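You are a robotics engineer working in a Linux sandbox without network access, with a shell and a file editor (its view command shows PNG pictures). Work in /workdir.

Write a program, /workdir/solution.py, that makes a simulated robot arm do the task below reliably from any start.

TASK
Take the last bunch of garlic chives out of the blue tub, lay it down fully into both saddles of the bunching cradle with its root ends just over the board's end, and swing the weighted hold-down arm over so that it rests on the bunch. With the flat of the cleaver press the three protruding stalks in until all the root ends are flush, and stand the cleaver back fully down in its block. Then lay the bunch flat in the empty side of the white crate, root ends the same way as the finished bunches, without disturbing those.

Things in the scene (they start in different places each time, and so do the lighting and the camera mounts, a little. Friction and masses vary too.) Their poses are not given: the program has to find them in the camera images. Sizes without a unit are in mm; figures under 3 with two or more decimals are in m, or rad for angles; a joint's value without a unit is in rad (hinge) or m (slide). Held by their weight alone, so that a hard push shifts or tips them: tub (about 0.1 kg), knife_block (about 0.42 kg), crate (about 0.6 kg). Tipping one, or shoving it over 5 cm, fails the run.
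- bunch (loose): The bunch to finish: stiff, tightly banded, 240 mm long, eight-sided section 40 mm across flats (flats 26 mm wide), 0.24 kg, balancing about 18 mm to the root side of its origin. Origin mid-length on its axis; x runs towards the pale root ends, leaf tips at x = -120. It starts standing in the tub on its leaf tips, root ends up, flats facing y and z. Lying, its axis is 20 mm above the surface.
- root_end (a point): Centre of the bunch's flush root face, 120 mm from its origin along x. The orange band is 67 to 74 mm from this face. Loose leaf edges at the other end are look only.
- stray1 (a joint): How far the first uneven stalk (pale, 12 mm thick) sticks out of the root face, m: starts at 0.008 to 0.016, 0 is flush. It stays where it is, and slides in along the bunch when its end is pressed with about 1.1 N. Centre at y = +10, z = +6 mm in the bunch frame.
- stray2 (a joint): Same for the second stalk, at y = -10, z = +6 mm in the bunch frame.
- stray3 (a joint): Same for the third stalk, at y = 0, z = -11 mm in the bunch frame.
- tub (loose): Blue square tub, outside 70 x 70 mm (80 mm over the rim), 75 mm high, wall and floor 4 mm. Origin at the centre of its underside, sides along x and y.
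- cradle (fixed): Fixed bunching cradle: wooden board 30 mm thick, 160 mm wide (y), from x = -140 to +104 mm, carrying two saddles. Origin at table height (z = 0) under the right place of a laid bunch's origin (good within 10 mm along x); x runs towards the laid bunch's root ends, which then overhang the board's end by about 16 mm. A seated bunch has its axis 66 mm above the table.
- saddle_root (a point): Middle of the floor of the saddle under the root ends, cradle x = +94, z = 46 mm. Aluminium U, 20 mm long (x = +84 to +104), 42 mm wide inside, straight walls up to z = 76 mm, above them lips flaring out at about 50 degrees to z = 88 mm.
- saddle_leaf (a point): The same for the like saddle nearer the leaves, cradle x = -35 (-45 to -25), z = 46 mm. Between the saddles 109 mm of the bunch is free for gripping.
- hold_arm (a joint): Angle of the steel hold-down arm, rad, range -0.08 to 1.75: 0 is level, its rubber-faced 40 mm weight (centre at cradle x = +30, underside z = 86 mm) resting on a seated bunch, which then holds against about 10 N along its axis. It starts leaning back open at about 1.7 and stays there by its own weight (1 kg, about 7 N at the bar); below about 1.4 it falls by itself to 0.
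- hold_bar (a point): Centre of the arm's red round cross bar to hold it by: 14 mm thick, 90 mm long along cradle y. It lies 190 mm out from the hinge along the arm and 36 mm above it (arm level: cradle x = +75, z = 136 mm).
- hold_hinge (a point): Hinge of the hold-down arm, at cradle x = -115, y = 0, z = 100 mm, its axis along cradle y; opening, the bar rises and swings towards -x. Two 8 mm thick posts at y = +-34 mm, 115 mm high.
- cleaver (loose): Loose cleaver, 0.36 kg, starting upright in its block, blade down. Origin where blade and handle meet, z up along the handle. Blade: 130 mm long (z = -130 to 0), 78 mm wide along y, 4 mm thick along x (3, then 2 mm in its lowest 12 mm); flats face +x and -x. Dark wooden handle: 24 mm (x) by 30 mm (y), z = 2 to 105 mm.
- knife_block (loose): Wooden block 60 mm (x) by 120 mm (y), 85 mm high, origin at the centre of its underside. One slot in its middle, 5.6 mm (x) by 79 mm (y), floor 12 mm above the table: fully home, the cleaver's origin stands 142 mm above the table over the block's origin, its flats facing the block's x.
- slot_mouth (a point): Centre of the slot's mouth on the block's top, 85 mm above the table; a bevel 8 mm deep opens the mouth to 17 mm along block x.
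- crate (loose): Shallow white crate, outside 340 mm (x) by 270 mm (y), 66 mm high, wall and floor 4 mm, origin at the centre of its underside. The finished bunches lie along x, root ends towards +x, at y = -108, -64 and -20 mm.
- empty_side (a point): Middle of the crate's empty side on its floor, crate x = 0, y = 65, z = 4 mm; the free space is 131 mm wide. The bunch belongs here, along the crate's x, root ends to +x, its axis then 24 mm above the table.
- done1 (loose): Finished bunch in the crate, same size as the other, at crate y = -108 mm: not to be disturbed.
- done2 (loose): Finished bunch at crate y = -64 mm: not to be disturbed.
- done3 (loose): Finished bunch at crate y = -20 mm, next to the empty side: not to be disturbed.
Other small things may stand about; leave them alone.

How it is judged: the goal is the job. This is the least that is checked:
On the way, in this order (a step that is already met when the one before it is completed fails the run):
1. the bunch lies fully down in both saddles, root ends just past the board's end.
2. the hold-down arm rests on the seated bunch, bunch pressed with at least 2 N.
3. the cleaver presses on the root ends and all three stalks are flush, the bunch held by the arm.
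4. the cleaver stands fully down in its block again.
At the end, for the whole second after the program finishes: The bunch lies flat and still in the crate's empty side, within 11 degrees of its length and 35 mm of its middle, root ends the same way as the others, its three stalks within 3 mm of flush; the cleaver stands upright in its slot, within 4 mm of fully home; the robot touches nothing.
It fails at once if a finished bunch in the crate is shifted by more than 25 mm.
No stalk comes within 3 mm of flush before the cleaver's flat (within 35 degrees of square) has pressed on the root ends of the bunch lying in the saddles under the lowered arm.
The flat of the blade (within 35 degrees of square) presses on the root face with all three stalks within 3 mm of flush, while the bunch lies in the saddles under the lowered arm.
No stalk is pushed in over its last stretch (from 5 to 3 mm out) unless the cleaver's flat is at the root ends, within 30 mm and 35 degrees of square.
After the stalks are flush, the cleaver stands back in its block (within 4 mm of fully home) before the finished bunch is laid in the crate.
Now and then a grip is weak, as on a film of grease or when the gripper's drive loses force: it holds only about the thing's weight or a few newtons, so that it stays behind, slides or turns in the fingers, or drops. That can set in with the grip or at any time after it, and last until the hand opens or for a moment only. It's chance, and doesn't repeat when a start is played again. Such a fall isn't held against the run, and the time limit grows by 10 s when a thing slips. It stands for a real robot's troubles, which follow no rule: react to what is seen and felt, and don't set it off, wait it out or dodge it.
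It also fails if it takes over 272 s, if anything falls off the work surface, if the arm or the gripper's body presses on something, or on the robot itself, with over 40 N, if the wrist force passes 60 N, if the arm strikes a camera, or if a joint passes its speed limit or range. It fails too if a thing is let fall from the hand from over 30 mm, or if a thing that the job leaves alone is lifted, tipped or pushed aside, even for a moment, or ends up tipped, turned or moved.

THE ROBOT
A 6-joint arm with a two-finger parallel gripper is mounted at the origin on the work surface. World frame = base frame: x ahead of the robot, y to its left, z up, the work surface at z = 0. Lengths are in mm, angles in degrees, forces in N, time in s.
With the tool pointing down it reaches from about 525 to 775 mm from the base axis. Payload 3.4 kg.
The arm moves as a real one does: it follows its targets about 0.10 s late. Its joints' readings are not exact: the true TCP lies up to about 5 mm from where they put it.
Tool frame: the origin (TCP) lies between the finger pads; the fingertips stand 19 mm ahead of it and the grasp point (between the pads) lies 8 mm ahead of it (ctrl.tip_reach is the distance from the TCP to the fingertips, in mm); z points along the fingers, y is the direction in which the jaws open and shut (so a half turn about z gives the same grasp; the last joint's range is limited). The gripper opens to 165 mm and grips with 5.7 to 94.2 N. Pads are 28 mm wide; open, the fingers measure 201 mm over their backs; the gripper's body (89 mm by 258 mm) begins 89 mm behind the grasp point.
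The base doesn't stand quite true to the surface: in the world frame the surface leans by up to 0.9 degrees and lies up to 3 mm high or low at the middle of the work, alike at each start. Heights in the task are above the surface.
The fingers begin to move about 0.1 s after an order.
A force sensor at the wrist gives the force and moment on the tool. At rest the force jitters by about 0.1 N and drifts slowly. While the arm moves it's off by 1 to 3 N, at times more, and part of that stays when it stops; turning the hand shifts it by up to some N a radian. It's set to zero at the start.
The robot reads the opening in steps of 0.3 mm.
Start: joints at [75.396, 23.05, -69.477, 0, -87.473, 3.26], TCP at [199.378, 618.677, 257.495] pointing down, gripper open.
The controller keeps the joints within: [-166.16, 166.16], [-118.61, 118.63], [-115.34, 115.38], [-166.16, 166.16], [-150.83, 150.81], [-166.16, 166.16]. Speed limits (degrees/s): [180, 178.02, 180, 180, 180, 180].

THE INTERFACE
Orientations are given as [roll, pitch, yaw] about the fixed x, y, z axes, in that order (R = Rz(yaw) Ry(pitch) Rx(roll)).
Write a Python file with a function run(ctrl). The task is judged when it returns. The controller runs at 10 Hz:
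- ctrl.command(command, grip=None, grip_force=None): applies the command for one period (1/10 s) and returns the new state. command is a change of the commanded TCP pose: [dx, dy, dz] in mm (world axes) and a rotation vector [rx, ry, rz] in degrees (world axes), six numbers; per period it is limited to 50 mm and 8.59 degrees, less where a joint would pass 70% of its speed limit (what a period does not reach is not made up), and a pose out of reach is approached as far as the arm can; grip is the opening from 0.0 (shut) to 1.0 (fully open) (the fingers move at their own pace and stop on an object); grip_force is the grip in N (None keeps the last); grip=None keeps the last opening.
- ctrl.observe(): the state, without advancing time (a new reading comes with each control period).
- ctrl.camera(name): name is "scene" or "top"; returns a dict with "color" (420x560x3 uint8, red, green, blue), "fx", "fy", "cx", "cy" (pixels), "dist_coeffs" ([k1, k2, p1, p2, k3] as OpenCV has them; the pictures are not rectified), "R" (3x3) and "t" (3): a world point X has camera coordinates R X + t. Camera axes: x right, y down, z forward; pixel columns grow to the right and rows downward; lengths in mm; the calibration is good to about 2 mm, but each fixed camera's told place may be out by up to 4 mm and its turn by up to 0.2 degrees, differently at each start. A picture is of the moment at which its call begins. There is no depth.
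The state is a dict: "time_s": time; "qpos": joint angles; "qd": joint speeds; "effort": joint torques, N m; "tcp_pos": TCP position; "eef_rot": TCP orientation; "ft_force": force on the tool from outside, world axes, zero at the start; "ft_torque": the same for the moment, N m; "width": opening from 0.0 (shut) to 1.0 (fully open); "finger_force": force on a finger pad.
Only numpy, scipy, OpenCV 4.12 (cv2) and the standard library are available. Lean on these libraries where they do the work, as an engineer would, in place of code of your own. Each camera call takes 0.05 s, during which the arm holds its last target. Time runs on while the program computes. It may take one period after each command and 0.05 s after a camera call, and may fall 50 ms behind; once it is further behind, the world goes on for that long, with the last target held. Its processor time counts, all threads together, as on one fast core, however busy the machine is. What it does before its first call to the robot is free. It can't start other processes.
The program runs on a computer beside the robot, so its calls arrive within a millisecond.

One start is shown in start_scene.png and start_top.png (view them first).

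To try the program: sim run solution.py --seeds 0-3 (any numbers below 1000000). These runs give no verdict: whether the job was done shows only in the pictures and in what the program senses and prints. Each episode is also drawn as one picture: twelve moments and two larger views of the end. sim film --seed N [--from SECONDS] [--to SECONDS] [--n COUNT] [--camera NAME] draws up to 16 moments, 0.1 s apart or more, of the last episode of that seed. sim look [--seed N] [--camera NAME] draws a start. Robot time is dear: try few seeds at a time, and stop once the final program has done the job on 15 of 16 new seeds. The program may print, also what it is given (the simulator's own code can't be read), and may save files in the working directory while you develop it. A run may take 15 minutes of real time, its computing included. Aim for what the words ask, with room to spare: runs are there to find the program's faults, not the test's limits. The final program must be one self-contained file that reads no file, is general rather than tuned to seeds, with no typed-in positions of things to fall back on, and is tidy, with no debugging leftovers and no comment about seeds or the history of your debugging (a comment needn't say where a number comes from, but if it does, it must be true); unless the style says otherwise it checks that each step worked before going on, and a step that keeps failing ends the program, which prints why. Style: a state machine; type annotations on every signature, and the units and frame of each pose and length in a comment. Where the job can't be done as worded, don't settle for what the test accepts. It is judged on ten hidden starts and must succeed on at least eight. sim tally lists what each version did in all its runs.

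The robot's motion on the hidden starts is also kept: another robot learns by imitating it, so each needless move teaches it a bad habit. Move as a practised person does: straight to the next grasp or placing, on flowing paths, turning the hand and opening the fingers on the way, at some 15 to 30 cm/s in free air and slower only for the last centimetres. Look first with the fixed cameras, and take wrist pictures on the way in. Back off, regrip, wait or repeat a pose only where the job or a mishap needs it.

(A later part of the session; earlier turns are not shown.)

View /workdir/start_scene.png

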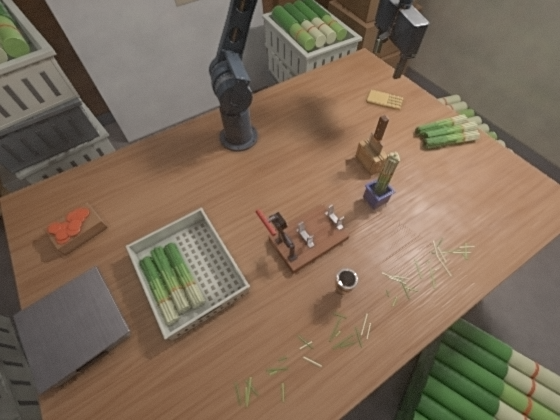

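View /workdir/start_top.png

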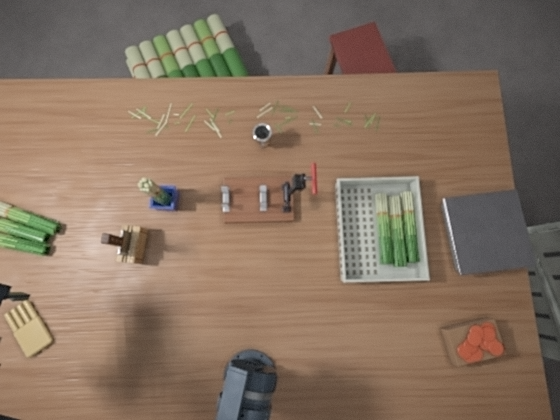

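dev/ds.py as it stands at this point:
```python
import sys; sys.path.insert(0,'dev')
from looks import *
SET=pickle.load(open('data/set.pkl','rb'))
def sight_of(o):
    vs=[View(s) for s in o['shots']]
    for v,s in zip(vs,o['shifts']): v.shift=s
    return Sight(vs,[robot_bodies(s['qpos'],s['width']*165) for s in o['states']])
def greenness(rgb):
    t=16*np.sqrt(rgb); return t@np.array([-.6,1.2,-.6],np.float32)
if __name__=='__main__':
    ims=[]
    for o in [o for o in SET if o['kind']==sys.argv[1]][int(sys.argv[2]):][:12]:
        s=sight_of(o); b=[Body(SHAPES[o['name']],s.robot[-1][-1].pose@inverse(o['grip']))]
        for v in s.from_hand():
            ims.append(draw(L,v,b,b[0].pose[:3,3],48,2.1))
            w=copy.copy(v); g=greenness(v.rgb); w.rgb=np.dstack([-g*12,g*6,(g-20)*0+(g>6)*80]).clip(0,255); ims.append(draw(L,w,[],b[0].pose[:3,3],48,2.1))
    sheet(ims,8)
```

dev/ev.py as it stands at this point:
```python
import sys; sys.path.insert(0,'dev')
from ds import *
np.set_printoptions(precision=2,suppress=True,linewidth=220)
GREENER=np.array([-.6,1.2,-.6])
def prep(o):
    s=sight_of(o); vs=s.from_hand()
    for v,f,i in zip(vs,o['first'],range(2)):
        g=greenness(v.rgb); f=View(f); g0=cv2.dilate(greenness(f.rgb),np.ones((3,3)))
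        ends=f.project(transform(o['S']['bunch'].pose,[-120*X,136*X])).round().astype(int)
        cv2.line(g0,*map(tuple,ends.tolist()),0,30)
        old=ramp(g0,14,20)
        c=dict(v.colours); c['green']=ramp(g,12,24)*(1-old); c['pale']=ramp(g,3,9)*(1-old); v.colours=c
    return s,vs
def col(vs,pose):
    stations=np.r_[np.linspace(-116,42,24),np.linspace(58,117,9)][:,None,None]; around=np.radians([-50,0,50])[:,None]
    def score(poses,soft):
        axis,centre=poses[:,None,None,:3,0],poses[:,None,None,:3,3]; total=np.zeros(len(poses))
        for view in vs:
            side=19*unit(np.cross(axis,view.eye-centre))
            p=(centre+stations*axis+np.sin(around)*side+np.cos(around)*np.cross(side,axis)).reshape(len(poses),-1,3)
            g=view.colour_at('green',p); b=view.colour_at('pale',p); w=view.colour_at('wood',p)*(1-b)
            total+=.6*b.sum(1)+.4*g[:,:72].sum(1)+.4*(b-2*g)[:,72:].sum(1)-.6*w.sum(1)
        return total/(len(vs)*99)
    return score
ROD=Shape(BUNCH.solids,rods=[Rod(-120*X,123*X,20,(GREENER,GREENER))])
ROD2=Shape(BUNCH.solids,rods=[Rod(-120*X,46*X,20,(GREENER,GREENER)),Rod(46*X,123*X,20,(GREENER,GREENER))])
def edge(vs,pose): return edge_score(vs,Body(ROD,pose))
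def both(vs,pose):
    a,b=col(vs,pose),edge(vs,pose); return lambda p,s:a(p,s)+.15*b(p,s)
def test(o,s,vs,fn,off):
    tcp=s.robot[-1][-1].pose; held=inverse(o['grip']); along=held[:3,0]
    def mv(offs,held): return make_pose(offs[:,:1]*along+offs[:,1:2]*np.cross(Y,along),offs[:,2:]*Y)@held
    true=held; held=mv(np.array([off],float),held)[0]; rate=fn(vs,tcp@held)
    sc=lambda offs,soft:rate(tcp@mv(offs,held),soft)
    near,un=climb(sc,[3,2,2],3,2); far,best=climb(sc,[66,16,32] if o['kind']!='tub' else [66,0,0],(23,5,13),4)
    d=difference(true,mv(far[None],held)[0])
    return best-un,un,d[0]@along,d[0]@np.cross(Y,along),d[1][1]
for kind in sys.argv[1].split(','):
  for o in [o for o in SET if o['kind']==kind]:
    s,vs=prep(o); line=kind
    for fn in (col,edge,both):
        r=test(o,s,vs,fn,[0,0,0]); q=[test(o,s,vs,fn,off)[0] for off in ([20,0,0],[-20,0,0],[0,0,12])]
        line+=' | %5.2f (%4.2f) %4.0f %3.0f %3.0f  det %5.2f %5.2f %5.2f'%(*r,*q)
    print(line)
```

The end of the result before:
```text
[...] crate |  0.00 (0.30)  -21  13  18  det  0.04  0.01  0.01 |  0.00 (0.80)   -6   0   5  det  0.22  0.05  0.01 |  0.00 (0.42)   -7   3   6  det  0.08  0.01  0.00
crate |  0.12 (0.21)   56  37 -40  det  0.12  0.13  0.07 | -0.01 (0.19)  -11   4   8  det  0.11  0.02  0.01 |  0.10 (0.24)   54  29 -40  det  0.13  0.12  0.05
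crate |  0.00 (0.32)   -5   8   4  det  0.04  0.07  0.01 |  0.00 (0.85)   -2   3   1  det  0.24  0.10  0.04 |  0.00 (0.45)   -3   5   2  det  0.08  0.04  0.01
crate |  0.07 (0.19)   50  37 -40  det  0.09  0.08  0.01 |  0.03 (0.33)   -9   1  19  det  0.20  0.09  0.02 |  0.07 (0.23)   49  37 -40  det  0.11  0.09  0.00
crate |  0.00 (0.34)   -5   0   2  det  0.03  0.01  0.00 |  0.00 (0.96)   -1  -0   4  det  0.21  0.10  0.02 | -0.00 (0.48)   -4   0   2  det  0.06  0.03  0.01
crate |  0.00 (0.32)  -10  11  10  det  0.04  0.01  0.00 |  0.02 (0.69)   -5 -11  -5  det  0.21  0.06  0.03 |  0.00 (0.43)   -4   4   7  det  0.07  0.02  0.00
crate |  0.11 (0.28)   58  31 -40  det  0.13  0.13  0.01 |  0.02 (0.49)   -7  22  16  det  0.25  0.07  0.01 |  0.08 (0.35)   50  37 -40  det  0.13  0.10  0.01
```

```bash
cd /workdir; python3 - <<'E'
s=open('dev/ev.py').read()
s=s[:s.index('for kind in sys.argv')]
s+='''
def mk(rods):
    sh=Shape(BUNCH.solids,rods=rods); return lambda vs,pose: edge_score(vs,Body(sh,pose))
G=GREENER
V=[mk([Rod(-120*X,44*X,20,(G,G)),Rod(54*X,123*X,20,(G,PALER))]),
   mk([Rod(-120*X,44*X,20,(G,2*G)),Rod(54*X,123*X,20,(G,PALER+G))]),
   mk([Rod(-120*X,44*X,20,(G,2*G)),Rod(54*X,123*X,20,(ANY,PALER+G))])]
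for kind in sys.argv[1].split(','):
  for o in [o for o in SET if o['kind']==kind]:
    s,vs=prep(o); line=kind
    for fn in V:
        r=test(o,s,vs,fn,[0,0,0]); q=[test(o,s,vs,fn,off)[0] for off in (([20,0,0],[35,0,0],[60,0,0]) if kind=='tub' else ([20,0,0],[-20,0,0],[0,0,12]))]
        line+=' | %5.2f (%4.2f) %4.0f %3.0f %3.0f  det %5.2f %5.2f %5.2f'%(*r,*q)
    print(line)
'''
open('dev/ev2.py','w').write(s)
E
python3 dev/ev2.py tub,cradle,lift2,crate
```

```text
tub | -0.08 (1.40)    1  -0   0  det  0.06  0.61  0.41 | -0.09 (1.49)    2  -0   0  det  0.06  0.62  0.42 | -0.12 (1.65)    2  -0   0  det  0.01  0.70  0.42
tub | -0.10 (1.42)    1  -0   0  det -0.03  0.40  0.38 | -0.09 (1.50)    1  -0   0  det -0.02  0.57  0.39 | -0.07 (1.63)    1  -0   0  det -0.03  0.61  0.42
tub | -0.03 (1.43)   -1  -0   0  det  0.08  0.57  0.56 | -0.03 (1.49)    0   0   0  det  0.08  0.57  0.54 | -0.02 (1.69)   -2   0   0  det  0.14  0.70  0.66
tub | -0.16 (2.09)   -3   0   0  det -0.02  0.48  0.38 | -0.18 (2.22)   -1  -0   0  det -0.04  0.48  0.35 | -0.04 (2.42)   12  -0   0  det  0.02  0.67  0.53
tub | -0.03 (1.36)   -4  -0   0  det  0.32  0.63  0.42 | -0.03 (1.43)   -2   0   0  det  0.28  0.66  0.42 | -0.02 (1.75)   -4  -0   0  det  0.42  0.84  0.73
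tub | -0.04 (1.97)   -1  -0   0  det  0.20  0.80  0.57 | -0.04 (2.09)    0   0   0  det  0.17  0.71  0.55 | -0.03 (2.42)    2  -0   0  det  0.30  0.92  0.77
tub | -0.06 (1.52)    5   0   0  det  0.13  0.66  0.40 | -0.06 (1.60)    5   0   0  det  0.13  0.69  0.40 | -0.07 (1.79)    5   0   0  det  0.22  0.92  0.62
tub | -0.04 (1.24)   -5   0   0  det  0.00  0.50  0.01 | -0.06 (1.35)   -5   0   0  det -0.00  0.52  0.05 | -0.06 (1.58)   -6   0   0  det  0.05  0.57  0.30
tub | -0.15 (2.09)   -4   0   0  det  0.11  0.45  0.31 | -0.16 (2.20)   -4   0   0  det  0.06  0.43  0.28 | -0.11 (2.44)    1   0   0  det  0.04  0.51  0.42
tub | -0.07 (1.96)   -3   0   0  det  0.37  0.84  0.57 | -0.07 (2.05)   -2   0   0  det  0.26  0.82  0.56 | -0.16 (2.22)   -2   0   0  det  0.17  0.49  0.44
tub | -0.02 (1.37)   -2  -0   0  det  0.30  0.69  0.45 | -0.03 (1.44)   -1   0   0  det  0.29  0.70  0.42 | -0.02 (1.76)   -2  -0   0  det  0.46  0.90  0.74
tub |  0.33 (0.73)   64  -0   0  det  0.18  0.58 -0.01 |  0.27 (0.84)   64  -0   0  det  0.12  0.56 -0.02 |  0.06 (1.17)   15  -0   0  det -0.00  0.49 -0.02
tub | -0.07 (1.34)    2   0   0  det  0.05  0.21  0.16 | -0.13 (1.42)    1   0   0  det -0.03  0.15  0.09 | -0.11 (1.62)    1  -0   0  det  0.14  0.30  0.32
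tub | -0.07 (1.98)    5   0   0  det  0.06  0.63  0.75 | -0.07 (2.08)    5   0   0  det  0.04  0.62  0.71 | -0.03 (2.25)    7  -0   0  det  0.06  0.64  0.76
tub | -0.13 (1.26)    7  -0   0  det  0.04  0.28  0.06 | -0.16 (1.33)    7  -0   0  det  0.03  0.21  0.01 | -0.05 (1.50)    7  -0   0  det  0.16  0.39  0.19
tub |  0.18 (0.75)   64  -0   0  det  0.19  0.44  0.00 |  0.13 (0.86)   64  -0   0  det  0.14  0.45 -0.00 | -0.07 (1.23)   11   0   0  det -0.01  0.42  0.12
tub | -0.04 (0.91)   -5   0   0  det  0.07  0.09  0.17 | -0.05 (0.97)   -5   0   0  det  0.05  0.08  0.15 | -0.21 (1.35)   -4  -0   0  det  0.04  0.01  0.24
cradle |  0.00 (2.13)    5  -2   1  det  0.36  0.09  0.11 |  0.00 (2.26)    5  -2   1  det  0.50  0.20  0.12 |  0.01 (2.38)    5  -3   2  det  0.59  0.17  0.15
cradle |  0.01 (2.08)    1   7   5  det  0.33  0.20  0.08 |  0.00 (2.23)    1   7   5  det  0.42  0.30  0.08 | -0.00 (2.41)    3  -2  -1  det  0.55  0.25  0.17
cradle |  0.10 (2.04)  -14  -8 -10  det  0.41  0.23  0.13 |  0.02 (2.20)  -14  -7 -11  det  0.44  0.25  0.16 | -0.03 (2.40)  -14  -9 -11  det  0.52  0.10  0.19
cradle |  0.24 (1.82)  -13   5   7  det  0.25  0.08  0.33 |  0.24 (1.90)  -12   5   7  det  0.29  0.11  0.27 |  0.32 (2.01)   -8   9  11  det  0.37  0.22  0.36
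cradle |  0.06 (1.94)  -14   6   8  det  0.26  0.09  0.07 |  0.07 (2.02)  -11   7  11  det  0.35  0.11  0.06 |  0.17 (2.10)   -6   7  14  det  0.49  0.23  0.20
cradle |  0.16 (1.75)  -43  -3   1  det  0.19  0.11  0.16 |  0.10 (1.84)  -42  -3   1  det  0.18  0.14  0.13 |  0.24 (1.88)  -56 -12 -30  det  0.24  0.24  0.20
cradle | -0.03 (2.11)   -5 -16 -12  det  0.26  0.22  0.24 | -0.00 (2.19)   -0   4   1  det  0.33  0.23  0.23 | -0.19 (2.32)   -5   8  13  det  0.21  0.08  0.17
cradle |  0.06 (1.96)   -1 -18 -10  det  0.43  0.11  0.15 |  0.08 (2.05)   -1 -17  -9  det  0.49  0.19  0.16 | -0.00 (2.18)   -6  11  19  det  0.46  0.18  0.14
cradle |  0.15 (1.80)  -16   7   7  det  0.21  0.09  0.16 |  0.13 (1.89)  -13   8   9  det  0.23  0.12  0.13 |  0.19 (2.02)   -4  14  14  det  0.28  0.16  0.22
cradle |  0.04 (2.17)   -5 -10  -3  det  0.39  0.18  0.19 |  0.03 (2.29)   -3  -7   1  det  0.45  0.23  0.16 |  0.02 (2.53)   -3  -5   3  det  0.52  0.26  0.22
cradle |  0.01 (1.92)  -17   4   9  det  0.18  0.04  0.03 |  0.02 (2.00)   -5   6  12  det  0.29  0.06  0.04 |  0.08 (2.12)   -5   7  11  det  0.42  0.17  0.13
cradle | -0.01 (1.78)  -39  -3  -1  det  0.24  0.09  0.08 | -0.07 (1.87)  -38  -3  -1  det  0.32  0.19  0.03 | -0.02 (1.97)   -7   3   9  det  0.41  0.20  0.02
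cradle |  0.25 (1.99)  -12   7   8  det  0.36  0.02  0.40 |  0.22 (2.09)  -11   7   9  det  0.41  0.07  0.28 |  0.26 (2.22)   -7   8  14  det  0.43  0.16  0.42
cradle | -0.06 (2.13)   -6 -20 -13  det  0.45  0.29  0.20 |  0.01 (2.24)    0   1   0  det  0.52  0.39  0.28 |  0.00 (2.37)    1   2   1  det  0.55  0.46  0.30
cradle | -0.01 (2.18)   -0  -5   1  det  0.46  0.37  0.28 | -0.00 (2.32)    2  -3   2  det  0.58  0.48  0.33 |  0.00 (2.46)    0  -6  -1  det  0.61  0.55  0.31
lift2 |  0.19 (1.89)  -39  -8   0  det  0.42  0.43  0.34 |  0.07 (2.01)  -26  -8 -27  det  0.40  0.45  0.40 |  0.18 (1.94)  -25 -12 -27  det  0.47  0.45  0.39
lift2 |  0.25 (1.66)  -29  -6 -11  det  0.50  0.11  0.43 |  0.23 (1.72)  -30  -5 -11  det  0.53  0.08  0.42 |  0.20 (1.73)  -30  -3  -8  det  0.47  0.08  0.38
lift2 |  0.05 (1.55)  -55   6   5  det  0.34  0.14  0.11 |  0.02 (1.63)  -47  -5  23  det  0.38  0.20  0.12 |  0.07 (1.74)   -0   8   3  det  0.42  0.26  0.14
lift2 |  0.29 (1.54)  -29  -5  -2  det  0.49  0.04  0.38 |  0.28 (1.59)  -29  -4  -3  det  0.51  0.03  0.33 |  0.23 (1.60)  -32  -6  -5  det  0.39  0.05  0.29
lift2 |  0.59 (1.58)  -40   2   3  det  0.79  0.71  0.76 |  0.58 (1.65)  -40   2   3  det  0.83  0.60  0.69 |  0.58 (1.73)  -43  -2  -2  det  0.84  0.77  0.72
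lift2 |  0.39 (1.59)  -44  -5 -11  det  0.58  0.14  0.57 |  0.30 (1.69)  -35  -2  -6  det  0.58  0.11  0.48 |  0.32 (1.72)  -34  -2  -5  det  0.60  0.05  0.53
lift2 |  0.39 (1.45)  -33   0   5  det  0.64  0.50  0.44 |  0.36 (1.51)  -33   0   5  det  0.65  0.52  0.39 |  0.32 (1.52)  -32   3   7  det  0.60  0.48  0.39
lift2 |  0.34 (1.82)  -44   4  -2  det  0.60  0.35  0.53 |  0.39 (1.84)  -44   6   6  det  0.65  0.36  0.50 |  0.48 (1.83)  -45   1  -4  det  0.74  0.43  0.58
lift2 |  0.21 (1.70)  -34  -4  -3  det  0.51  0.12  0.22 |  0.18 (1.77)  -34  -5  -5  det  0.49  0.11  0.19 |  0.26 (1.80)  -35  -4  -4  det  0.55  0.20  0.24
lift2 |  0.38 (1.66)  -36   4  10  det  0.67  0.42  0.40 |  0.40 (1.71)  -36   4   9  det  0.72  0.47  0.39 |  0.44 (1.69)  -35   6  10  det  0.70  0.51  0.40
crate |  0.10 (0.95)   -7  -0 -14  det  0.33  0.34  0.21 |  0.15 (0.98)   -6   4 -17  det  0.38  0.40  0.28 |  0.09 (1.21)   -7   1 -14  det  0.36  0.36  0.23
crate | -0.00 (0.78)   -5   4   2  det  0.46  0.22  0.05 | -0.00 (0.82)   -5   4   2  det  0.51  0.20  0.05 |  0.04 (0.96)  -68   6   0  det  0.49  0.27  0.09
crate |  0.19 (0.44)  -14   5  28  det  0.56  0.34  0.00 |  0.21 (0.49)  -14   5  28  det  0.60  0.36 -0.01 |  0.21 (0.83)  -14   5  28  det  0.57  0.34  0.02
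crate |  0.06 (1.04)   -8   3   8  det  0.54  0.23  0.03 |  0.06 (1.10)   -8   1   9  det  0.58  0.22  0.02 | -0.00 (1.40)   -6  -1   5  det  0.55  0.16  0.02
crate |  0.18 (0.40)   74  -9 -32  det  0.38  0.06  0.21 |  0.18 (0.43)   75 -11 -33  det  0.43  0.07  0.20 |  0.00 (0.86)   72  -8 -32  det  0.33  0.02  0.09
crate |  0.00 (1.12)   -6   2   2  det  0.40  0.39  0.06 |  0.01 (1.18)   -6   2   2  det  0.45  0.38  0.06 |  0.01 (1.51)   -6   2   1  det  0.49  0.42  0.09
crate |  0.43 (0.26)   76  12 -28  det  0.31  0.21  0.29 |  0.44 (0.30)   76  14 -28  det  0.36  0.25  0.25 |  0.33 (0.71)   75  19 -28  det  0.26  0.24  0.17
crate |  0.04 (1.18)   -5   3   9  det  0.36  0.43  0.00 |  0.05 (1.24)   -5   0   9  det  0.41  0.44  0.00 |  0.01 (1.46)   -4  -0   6  det  0.32  0.33  0.01
crate |  0.07 (0.97)  -10   6  11  det  0.45  0.28  0.03 |  0.06 (1.03)  -10   6  11  det  0.50  0.23  0.01 |  0.03 (1.36)   -9   5   9  det  0.46  0.20  0.03
crate |  0.06 (0.69)  -12  12  10  det  0.39  0.07  0.05 |  0.07 (0.71)  -12  11  11  det  0.45  0.08  0.03 |  0.08 (1.08)  -17  -6   0  det  0.44  0.01  0.23
```

```bash
cd /workdir; python3 - <<'E'
s=open('dev/ev.py').read()
s=s[:s.index('def test(')]
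s+='''
def test(o,s,vs,sh,off):
    tcp=s.robot[-1][-1].pose; true=tcp@inverse(o['grip'])
    def mv(offs,pose):
        along=pose[:3,0]; jaws=tcp[:3,1]; down=np.cross(jaws,along); down*=np.sign(down@tcp[:3,2]); c=transform(tcp,[8*Z])[0]
        return make_pose(c+offs[:,:1]*along+offs[:,1:2]*down,offs[:,2:]*jaws)@shifted(pose,-c)
    held=mv(np.array([off],float),true)[0]; rate=edge_score(vs,Body(sh,held),s.robot[-1])
    sc=lambda offs,soft:rate(mv(offs,held),soft)
    near,un=climb(sc,[3,3,2],3,3)
    if o['kind']=='tub': far,best=climb(lambda x,soft:sc(x-[40,0,0],soft),[36,2,2],(19,3,3),4); far=far-[40,0,0]
    else: far,best=climb(sc,[60,16,30],(25,5,13),4)
    B=mv(far[None],held)[0]; e=relative(true,B)
    return best-un,un,e[0],np.hypot(e[1],e[2]),np.linalg.norm(difference(true,B)[1])
G=GREENER
V=[Shape(BUNCH.solids,rods=r) for r in ([Rod(-120*X,123*X,20,(G,G))],[Rod(-120*X,44*X,20,(G,2*G)),Rod(44*X,123*X,20,(G,G))],[Rod(-120*X,44*X,20,(G,2*G)),Rod(54*X,123*X,20,(G,.5*PALER+G))])]
for kind in sys.argv[1].split(','):
  for o in [o for o in SET if o['kind']==kind]:
    s,vs=prep(o); line=kind
    for fn in V:
        r=test(o,s,vs,fn,[0,0,0]); q=[test(o,s,vs,fn,off)[0] for off in (([20,0,0],[35,0,0],[60,0,0]) if kind=='tub' else ([20,0,0],[-20,0,0],[0,0,15]))]
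        line+=' | %5.2f (%4.2f) %4.0f %3.0f %3.0f  det %5.2f %5.2f %5.2f'%(*r,*q)
    print(line)
'''
open('dev/ev2.py','w').write(s)
E
python3 dev/ev2.py tub,cradle,lift2,crate
```

```text
tub |  0.01 (1.12)  -14   2   1  det  0.11  0.33  0.18 |  0.06 (1.07)  -18   2   2  det  0.10  0.34  0.03 | -0.02 (1.40)    2   0   1  det  0.11  0.66  0.31
tub | -0.00 (1.01)   -4   1   0  det  0.05  0.16  0.26 |  0.06 (0.95)  -23   1   0  det  0.20  0.24  0.14 | -0.03 (1.33)    2   2   2  det  0.04  0.42  0.40
tub |  0.00 (1.02)   -5   1   1  det  0.05  0.17  0.27 |  0.04 (0.90)  -21   2   0  det  0.20  0.21  0.05 | -0.01 (1.34)    2   1   1  det  0.09  0.52  0.40
tub |  0.04 (1.80)  -12   0   1  det  0.13  0.38  0.66 |  0.09 (1.62)  -19   1   2  det  0.19  0.42  0.45 | -0.00 (2.00)   -8   3   2  det  0.10  0.53  0.45
tub |  0.00 (1.05)   -2   0   0  det  0.10  0.30  0.43 |  0.12 (0.87)  -21   1   1  det  0.23  0.30  0.24 |  0.00 (1.27)   -2   2   2  det  0.13  0.58  0.33
tub |  0.01 (1.64)   -9   1   3  det  0.04  0.21  0.53 |  0.02 (1.46)  -11   0   3  det  0.03  0.16  0.34 |  0.00 (1.87)   -1   2   1  det  0.13  0.51  0.48
tub |  0.00 (1.10)   -0   3   1  det  0.09  0.21  0.27 |  0.10 (0.98)  -24   0   1  det  0.26  0.29  0.15 | -0.04 (1.48)    2   3   1  det  0.16  0.71  0.38
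tub |  0.00 (1.18)   -1   3   1  det  0.08  0.25  0.38 |  0.00 (1.10)   -5   3   1  det  0.06  0.21  0.24 |  0.01 (1.29)   -3   1   0  det  0.03  0.54  0.12
tub |  0.05 (1.74)  -14   1   1  det  0.10  0.32  0.60 |  0.06 (1.60)  -16   1   1  det  0.16  0.38  0.41 |  0.02 (1.97)   -9   2   2  det  0.17  0.51  0.41
tub |  0.00 (1.73)  -11   2   0  det  0.12  0.41  0.66 |  0.16 (1.51)  -23   2   1  det  0.22  0.40  0.57 |  0.00 (1.86)    0   3   0  det  0.19  0.65  0.53
tub |  0.00 (1.05)   -3   1   0  det  0.10  0.25  0.32 |  0.14 (0.90)  -22   1   1  det  0.31  0.33  0.20 |  0.00 (1.29)   -2   2   1  det  0.17  0.52  0.32
tub | -0.00 (0.92)   -3   0   0  det  0.08  0.18  0.08 |  0.11 (0.73)  -19   1   2  det  0.12  0.19 -0.00 | -0.03 (1.04)    2   2   0  det  0.09  0.23 -0.03
tub | -0.00 (0.89)    0   6   3  det  0.08  0.17  0.27 |  0.05 (0.76)  -25   6   3  det  0.18  0.21  0.11 | -0.00 (1.15)    0   3   1  det  0.09  0.22  0.14
tub |  0.01 (1.59)  -12   2   3  det  0.05  0.23  0.57 |  0.10 (1.40)  -22   2   3  det  0.16  0.29  0.43 | -0.01 (1.83)    2   4   1  det  0.06  0.49  0.59
tub |  0.00 (0.93)   -6   6   5  det  0.12  0.15  0.26 |  0.08 (0.87)  -20   6   4  det  0.34  0.20  0.20 |  0.00 (1.18)   -2   5   2  det  0.11  0.29  0.16
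tub |  0.00 (0.94)   -5   1   0  det  0.11  0.30  0.12 |  0.00 (0.92)   -7   0   0  det  0.17  0.38 -0.12 |  0.00 (1.06)    0   1   0  det  0.11  0.52 -0.02
tub |  0.00 (1.14)    0   3   0  det  0.08  0.25  0.30 | -0.01 (0.98)    2   1   0  det  0.09  0.23  0.26 | -0.09 (1.07)   -2   1   1  det  0.34  0.23  0.09
cradle |  0.00 (2.86)    2   4   3  det  0.49  0.26  0.19 |  0.00 (2.88)    1   4   4  det  0.68  0.39  0.22 |  0.00 (2.84)    4   0   1  det  0.58  0.47  0.17
cradle |  0.01 (2.81)    3   3   2  det  0.38  0.28  0.21 |  0.01 (2.86)    3   3   2  det  0.58  0.40  0.25 |  0.00 (2.86)    4   2   0  det  0.43  0.45  0.15
cradle |  0.00 (2.87)    3   3   2  det  0.41  0.20  0.26 |  0.00 (2.88)    0   4   4  det  0.61  0.33  0.30 | -0.00 (2.88)    3   1   1  det  0.44  0.36  0.23
cradle |  0.02 (2.72)    0   6   4  det  0.40  0.17  0.23 | -0.00 (2.75)    0   6   5  det  0.56  0.25  0.18 |  0.01 (2.68)   -1  13  10  det  0.50  0.16  0.24
cradle |  0.00 (2.69)    0   3   2  det  0.30  0.19  0.17 | -0.00 (2.65)    1   3   2  det  0.42  0.28  0.14 | -0.00 (2.69)    1   2   2  det  0.43  0.32  0.21
cradle |  0.00 (2.71)   -1   0   3  det  0.26  0.29  0.14 |  0.00 (2.67)   -1   0   3  det  0.37  0.38  0.11 |  0.00 (2.84)   -1   1   4  det  0.37  0.17  0.01
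cradle | -0.00 (2.87)    1   5   1  det  0.35  0.23  0.34 | -0.00 (2.80)    1   4   2  det  0.47  0.29  0.26 | -0.05 (2.85)   -2  10   9  det  0.44  0.36  0.38
cradle | -0.00 (2.60)    1   0   3  det  0.25  0.24  0.19 | -0.00 (2.59)   -0   1   4  det  0.34  0.38  0.16 |  0.00 (2.69)    1  14   7  det  0.27  0.39  0.21
cradle | -0.00 (2.66)    0   6   4  det  0.31  0.14  0.21 |  0.00 (2.60)   -0   7   4  det  0.40  0.20  0.16 |  0.04 (2.71)   -3  13   9  det  0.43  0.15  0.16
cradle |  0.04 (2.84)   -2  10   4  det  0.45  0.28  0.42 |  0.03 (2.80)   -2   9   4  det  0.60  0.33  0.30 |  0.03 (3.01)   -2  10   4  det  0.56  0.34  0.34
cradle |  0.00 (2.60)   -1   4   4  det  0.29  0.16  0.14 |  0.00 (2.59)   -1   4   5  det  0.44  0.27  0.11 |  0.00 (2.70)    0   4   3  det  0.43  0.23  0.13
cradle |  0.01 (2.52)   -1   8   4  det  0.21  0.27  0.17 |  0.00 (2.54)   -0   6   2  det  0.31  0.38  0.11 |  0.02 (2.66)    0  11   6  det  0.29  0.36  0.14
cradle | -0.00 (2.99)    1   6   3  det  0.43  0.21  0.26 | -0.00 (2.95)    1   6   3  det  0.60  0.35  0.24 |  0.00 (3.07)    1   7   4  det  0.53  0.24  0.25
cradle |  0.00 (2.80)   -0   1   2  det  0.35  0.21  0.25 | -0.00 (2.80)   -1   1   3  det  0.46  0.25  0.20 |  0.00 (2.81)    1   0   1  det  0.43  0.36  0.32
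cradle |  0.01 (2.60)    0  10   3  det  0.30  0.20  0.16 |  0.00 (2.59)   -0   9   2  det  0.46  0.28  0.15 |  0.00 (2.64)    2  15   8  det  0.50  0.35  0.28
lift2 |  0.00 (2.62)    4   6   2  det  0.38  0.30  0.07 |  0.00 (2.78)    3   7   0  det  0.54  0.38  0.04 | -0.00 (2.83)    3   5   1  det  0.54  0.41  0.04
lift2 |  0.00 (2.67)    1   7   3  det  0.13  0.15  0.29 |  0.00 (2.81)    0   7   3  det  0.18  0.20  0.31 |  0.00 (2.81)    0   7   3  det  0.18  0.28  0.31
lift2 |  0.02 (2.63)    1   7   1  det  0.37  0.15  0.24 | -0.01 (2.78)    0   6   7  det  0.51  0.24  0.23 | -0.01 (2.78)    0   6   7  det  0.51  0.35  0.23
lift2 | -0.00 (2.49)   -2   4   1  det  0.26  0.16  0.11 | -0.01 (2.57)   -2   4   1  det  0.35  0.21  0.09 | -0.01 (2.64)   -2   4   1  det  0.35  0.24  0.12
lift2 |  0.00 (2.72)    0   7   5  det  0.33  0.22  0.19 |  0.02 (2.81)    0   7   5  det  0.41  0.26  0.19 |  0.00 (2.90)    0   7   5  det  0.41  0.21  0.20
lift2 |  0.01 (2.70)   -3   9   6  det  0.32  0.11  0.35 |  0.02 (2.81)   -4  11   7  det  0.44  0.14  0.33 |  0.02 (2.87)   -4  11   7  det  0.44  0.17  0.34
lift2 |  0.00 (2.31)    0   1   3  det  0.16  0.17  0.07 |  0.00 (2.46)    1   2   4  det  0.24  0.29  0.06 |  0.00 (2.46)    1   2   4  det  0.24  0.28  0.06
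lift2 |  0.01 (2.97)    2   8   4  det  0.28  0.24  0.34 |  0.00 (3.06)    2   7   3  det  0.39  0.34  0.33 |  0.00 (3.14)    3   7   3  det  0.39  0.36  0.30
lift2 |  0.00 (2.71)   -2   3   6  det  0.22  0.14  0.05 |  0.02 (2.83)   -2   3   6  det  0.30  0.18  0.04 |  0.02 (2.83)   -2   3   6  det  0.30  0.29  0.04
lift2 |  0.00 (2.59)    2   5   4  det  0.19  0.28  0.15 |  0.00 (2.69)    3   1   2  det  0.26  0.35  0.15 |  0.00 (2.74)    3   2   2  det  0.26  0.38  0.14
crate |  0.01 (0.95)   -0  16   4  det  0.08  0.34  0.09 |  0.25 (0.87)  -11  20  24  det  0.45  0.55  0.31 |  0.01 (1.19)   -2   9   6  det  0.24  0.73  0.24
crate |  0.02 (0.84)   -3  15   6  det  0.11  0.20  0.16 |  0.01 (1.00)   -8  10   8  det  0.31  0.23  0.38 |  0.01 (1.14)   -5   5   1  det  0.28  0.30  0.12
crate |  0.05 (0.22)   -1  27  21  det  0.10  0.25  0.03 |  0.03 (0.30)  -18  12  11  det  0.18  0.42  0.19 |  0.26 (0.34)  -20  19  27  det  0.28  0.33  0.03
crate |  0.03 (1.29)   -4  15   4  det  0.26  0.25  0.07 |  0.08 (1.48)   -6  19   5  det  0.43  0.29  0.29 | -0.00 (1.67)   -5   2   5  det  0.36  0.30  0.06
crate |  0.01 (0.23)   -1  11  15  det  0.10  0.21  0.06 |  0.02 (0.27)  -16   3   6  det  0.20  0.25  0.20 |  0.16 (0.31)  -15   4  29  det  0.18  0.24  0.11
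crate |  0.02 (1.40)   -5   5   7  det  0.16  0.32  0.29 |  0.03 (1.58)   -6  10   9  det  0.27  0.41  0.42 | -0.00 (1.70)   -3   2   3  det  0.27  0.58  0.45
crate |  0.02 (0.37)  -19  25   6  det  0.10  0.25  0.02 |  0.02 (0.42)  -19  19  14  det  0.16  0.31  0.12 |  0.33 (0.40)  -15   7  25  det  0.30  0.25  0.33
crate |  0.02 (1.47)   -2  15   5  det  0.39  0.40  0.14 |  0.09 (1.68)   -3  17   6  det  0.67  0.49  0.38 | -0.00 (1.82)   -1   2   3  det  0.56  0.67  0.09
crate |  0.06 (1.29)   -4  15   5  det  0.21  0.33  0.20 |  0.10 (1.53)   -5  18   5  det  0.48  0.40  0.49 |  0.00 (1.69)   -3   4   4  det  0.40  0.45  0.13
crate |  0.02 (0.39)  -12   7   7  det  0.09  0.38  0.04 |  0.11 (0.45)  -12  16   7  det  0.20  0.45  0.25 |  0.22 (0.54)  -16   4  35  det  0.24  0.47  0.14
```

```bash
cd /workdir; cat > dev/ev3.py <<'E'
import sys; sys.path.insert(0,'dev')
from ds import *
def test(o,s,vs,fn,off):
    tcp=s.robot[-1][-1].pose; true=tcp@inverse(o['grip'])
    def mv(offs,pose):
        along=pose[:3,2]; jaws=tcp[:3,1]; down=np.cross(jaws,along); c=transform(tcp,[8*Z])[0]
        return make_pose(c+offs[:,:1]*along+offs[:,1:2]*down,offs[:,2:]*jaws)@shifted(pose,-c)
    others=s.robot[-1]+[Body(SHAPES[n],o['P'][n]) for n in ('block','tub','cradle')]
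    held=mv(np.array([off],float),true)[0]; rate=fn(vs,held,others)
    sc=lambda offs,soft:rate(mv(offs,held),soft)
    near,un=climb(sc,[3,3,2],3,3)
    far,best=climb(lambda x,soft:sc(x-[30,0,0],soft),[36,6,12],(19,5,9),4); far=far-[30,0,0]
    B=mv(far[None],held)[0]; e=relative(true,B)
    return best-un,un,e[2],e[1],np.linalg.norm(difference(true,B)[1])
V=[lambda vs,p,ot:cleaver_score(vs[1:],p,ot),lambda vs,p,ot:edge_score(vs[1:],Body(CLEAVER,p),ot),cleaver_score]
for o in [o for o in SET if o['kind']=='cleaver']:
    s=sight_of(o); vs=s.from_hand(); line='%.0f'%o['t']
    for fn in V:
        r=test(o,s,vs,fn,[0,0,0]); q=[test(o,s,vs,fn,off) for off in ([12,0,0],[25,0,0],[50,0,0])]
        line+=' | %5.2f (%4.2f) %4.0f %3.0f %3.0f  det'%r+''.join(' %5.2f/%3.0f'%(x[0],x[2]) for x in q)
    print(line)
E
python3 dev/ev3.py; python3 dev/ds.py cleaver 12
```

View /workdir/pics/za.png

```text
25 |  0.02 (3.30)    2   5   2  det  0.11/  3  0.71/ -2  1.58/ -6 |  0.01 (2.92)    3   2   0  det  0.17/  4  0.29/  5  0.56/  7 |  0.01 (1.92)    2   3   3  det  0.03/  3  0.47/  2  0.64/ -6
28 |  0.09 (3.18)  -40  -5   5  det  0.24/-39  1.03/-23  1.93/ -9 | -0.44 (2.86)   -0  -4   2  det -0.21/ -2  0.26/ -7  0.87/ -7 |  0.11 (2.32)    5  -1   1  det -0.02/-31  0.35/  4  0.56/  4
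34 |  0.00 (3.25)    3   5   3  det  0.07/  3  0.41/  2  1.23/ -5 |  0.01 (2.94)    4   2   0  det -0.00/  5  0.22/ 10  0.48/  7 |  0.00 (1.82)    3   4   3  det  0.02/  4  0.19/ -9  0.55/ -3
26 | -0.00 (4.33)    5  -2   3  det -0.01/ -0  0.16/  8  0.63/ -5 |  0.01 (2.88)    5  -3   3  det -0.01/  8 -0.03/ -0 -0.08/ -1 | -0.01 (3.45)   -0  -1   3  det  0.11/ -1  0.43/ -1  0.94/ -2
28 |  0.00 (2.99)    5  -2   0  det  0.00/  6 -0.12/ -1  0.28/ -9 |  0.23 (1.77)   11  -7   3  det  0.31/ 13  0.14/ 37  0.23/ 42 |  0.00 (2.16)    7   0   1  det  0.01/  7  0.01/  9  0.23/  7
32 |  0.03 (4.40)    5  -3   3  det -0.01/  1  0.27/  1  0.86/ -6 |  0.03 (2.78)    5  -3   3  det  0.02/  7  0.15/  0  0.03/ 10 |  0.00 (3.59)   -0  -0   2  det  0.18/ -1  0.62/ -1  1.10/ -1
25 |  0.01 (4.79)    4   2   1  det  0.03/  3  0.63/ -2  1.14/ -2 |  0.14 (2.88)    4  -4   5  det  0.16/  6  0.29/  9  0.50/ -5 |  0.14 (3.35)    8  -1   1  det  0.01/ 12  0.20/ 12  0.79/  6
27 |  0.01 (4.02)    4  -1   1  det  0.15/  0  0.61/ -3  1.45/ -2 |  0.00 (2.59)    2   3   3  det  0.10/  1  0.39/ -3  0.65/ -1 |  0.00 (2.79)    4   3   1  det  0.01/  3  0.24/  2  0.90/  2
32 | -0.00 (4.66)    3   1   1  det  0.00/  6  0.63/ -6  1.17/ -6 |  0.24 (2.84)    7  -4   5  det  0.08/  6  0.13/ 21  0.83/ -6 | -0.31 (3.22)    7  -4   3  det  0.01/  9  0.18/  9  0.72/ -9
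25 | -0.07 (4.39)    3  -4   6  det  0.16/  4  0.90/ -3  1.26/ -7 |  0.09 (2.57)    5  -5   5  det  0.28/  7  0.33/  9  0.51/ -7 |  0.12 (3.01)  -10   2   0  det  0.21/-11  0.74/ -8  1.26/-10
27 |  0.13 (2.10)   12  -4   3  det  0.08/ 24  0.11/ 37  0.07/ 53 |  0.07 (1.89)   12  -5   3  det  0.00/ 15  0.11/ 13  0.11/ 13 |  0.00 (1.71)    4   1   1  det  0.04/ 24  0.01/ 29  0.05/ 62
31 | -0.00 (4.06)    1   1   1  det  0.19/  0  0.77/ -3  1.66/ -3 |  0.00 (2.36)    1   1   1  det  0.30/  5  0.28/  4  0.20/  4 |  0.04 (2.84)  -10   1   0  det  0.07/-11  0.61/ -7  1.37/ -8
25 | -0.00 (5.03)    2  -4   4  det  0.05/ -0  0.48/ -2  1.31/ -2 |  0.02 (3.14)    6  -5   3  det  0.02/  7  0.24/ -3  0.50/ -2 |  0.00 (3.21)   -5  -1   3  det  0.22/-11  0.62/ -7  1.18/ -8
26 |  0.00 (3.84)    2   0   0  det  0.01/  3  0.45/  3  0.97/  3 | -0.05 (1.95)    5  -5   3  det  0.16/ 11  0.47/ -8  0.17/ 14 | -0.07 (2.47)    2   4  10  det -0.00/  7  0.14/  8  0.38/ -3
30 |  0.05 (4.81)    6  -4   3  det  0.00/  7  0.57/ -4  1.19/ -5 |  0.08 (2.92)    7  -4   3  det  0.02/ 12  0.06/ 16  0.44/ -5 |  0.00 (3.38)   -7   1   1  det  0.21/ -8  0.89/ -7  1.37/ -8
26 |  0.02 (3.42)    4   3   1  det  0.37/ -1  0.73/ -2  1.60/ -2 | -0.06 (2.82)    4   5   1  det  0.03/  1  0.36/ -0  0.57/ -1 |  0.01 (3.33)    0  -0   2  det  0.19/ -2  0.42/ -2  1.06/ -2
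27 | -0.10 (2.90)  -46   4  10  det -0.04/-45  0.21/-34  0.88/  0 |  0.02 (2.53)    8   4   0  det -0.02/ 10 -0.06/  5  0.41/ -1 | -0.00 (2.67)    1   2   0  det -0.01/  0  0.03/  1  0.84/ 11
31 |  0.05 (3.46)    0   4   0  det  0.16/ -3  0.87/ -5  1.56/ -5 |  0.00 (2.92)    5   3   0  det -0.04/ -0  0.33/  1  0.64/  1 | -0.00 (3.33)   -0   1   1  det  0.05/ -3  0.48/ -4  1.28/ -2
26 | -0.00 (4.02)   -0   1   1  det  0.24/ -1  0.88/ -1  1.65/ -0 |  0.00 (2.10)    0   1   1  det  0.15/  0  0.27/ 12  0.29/ 13 |  0.00 (2.54)   -0   3   0  det  0.11/ -0  0.55/ -0  1.13/ -1
28 | -0.00 (3.29)    5  -5   4  det -0.00/  7  0.51/  5  1.07/  6 |  0.03 (1.55)    6  -5   4  det  0.02/  6  0.35/  7  0.47/  9 |  0.00 (2.20)    6   0   1  det  0.00/  8  0.25/  8  0.66/  8
33 |  0.00 (4.00)   -2   1   2  det  0.29/ -3  0.58/  7  1.69/ -2 | -0.09 (2.07)    3   4   5  det  0.17/ -1  0.13/  9  0.19/ 11 |  0.00 (2.35)    1   3   0  det -0.04/  7  0.28/  8  0.60/  8
26 |  0.03 (4.92)    2  -0   3  det  0.07/ -6  0.56/ -9  0.85/ -6 |  0.01 (3.27)    1   2   2  det  0.01/  7  0.50/ -9  0.49/-10 |  0.02 (3.39)   -8   0   3  det  0.32/ -8  0.61/ -8  0.88/ -7
28 |  0.03 (3.33)    9  -0   5  det  0.01/ 10  0.50/  5  0.52/  6 |  0.03 (1.93)   10  -1   5  det  0.02/ 12  0.17/  9  0.05/ 53 |  0.13 (1.95)   10   1   6  det  0.04/ 11  0.03/ 16  0.21/ 10
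32 | -0.00 (4.75)    3  -1   3  det  0.10/ -5  0.75/ -7  1.47/ -5 | -0.00 (3.07)    2  -1   3  det  0.05/ -6  0.67/ -6  1.04/ -6 |  0.04 (3.18)   -8  -0   3  det  0.40/ -7  0.80/ -6  1.32/ -6
26 |  0.01 (4.86)    4   2   0  det  0.01/  4  0.36/ -1  1.49/  6 |  0.00 (3.52)    5   1   0  det -0.00/  5  0.28/  5  0.56/ 10 |  0.00 (3.30)    5   1   0  det -0.00/  6  0.07/  5  0.72/  8
27 |  0.00 (3.64)    1   1   0  det  0.20/ -4  0.79/ -2  1.54/ -8 |  0.01 (2.88)    7   1   2  det  0.00/ 22  0.07/ -2  0.18/ -5 |  0.05 (2.39)   -0   0   1  det -0.05/ -4  0.15/ -5  0.49/  0
32 |  0.28 (4.50)    3   6   3  det  0.15/  2  0.75/ -4  1.50/ -1 |  0.00 (3.35)    3   3   0  det  0.10/  2  0.28/  4  0.66/  6 | -0.00 (3.08)    3   4   3  det  0.00/  3  0.16/ -1  0.39/  8
27 |  0.00 (4.16)    5  -1   2  det  0.06/  1  1.03/ -4  1.85/ -1 | -0.00 (2.97)    5  -1   2  det -0.03/  4  0.46/ -3  0.77/ -1 |  0.03 (3.67)    5  -1   1  det -0.03/ -2  0.29/  4  0.84/ -3
28 |  0.00 (3.96)    2   1   1  det  0.15/  1  0.38/  2  0.96/  2 | -0.01 (2.32)    6  -6   4  det  0.16/ 10  0.24/ -3  0.52/ -3 |  0.00 (3.26)    3   1   0  det  0.01/  3  0.06/  4  0.82/  8
32 |  0.00 (4.03)    5  -1   1  det  0.20/ -7  1.19/ -6  2.02/ -6 |  0.00 (2.85)    5  -1   2  det -0.01/  1  0.40/ -5  0.53/ -3 |  0.01 (3.69)   -4  -1   2  det  0.19/ -4  0.71/ -5  1.22/ -5
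23 |  0.01 (4.14)    3  -2   5  det -0.11/  1  0.68/ -2  1.29/ -4 |  0.15 (2.44)    7  -4   5  det -0.03/  8  0.21/  8  0.41/ -5 | -0.03 (2.67)    0   0   2  det  0.12/ -6  0.41/ -5  0.76/ -5
24 |  0.04 (4.47)    6  -3   4  det  0.02/  7  0.37/ -1  1.04/ -0 |  0.12 (2.51)    7  -3   4  det  0.01/  8  0.21/  9  0.45/ 10 |  0.00 (2.87)   -5   3   2  det  0.32/ -6  0.43/ -5  0.84/ -6
28 |  0.00 (4.20)   -1   1   0  det  0.03/  3  0.89/ -2  1.39/ -3 |  0.27 (2.26)    8  -5   4  det  0.01/  8  0.17/ 10 -0.05/ 10 |  0.00 (2.49)    3  -4   4  det  0.00/  6  0.37/ -5  0.71/ -6
```

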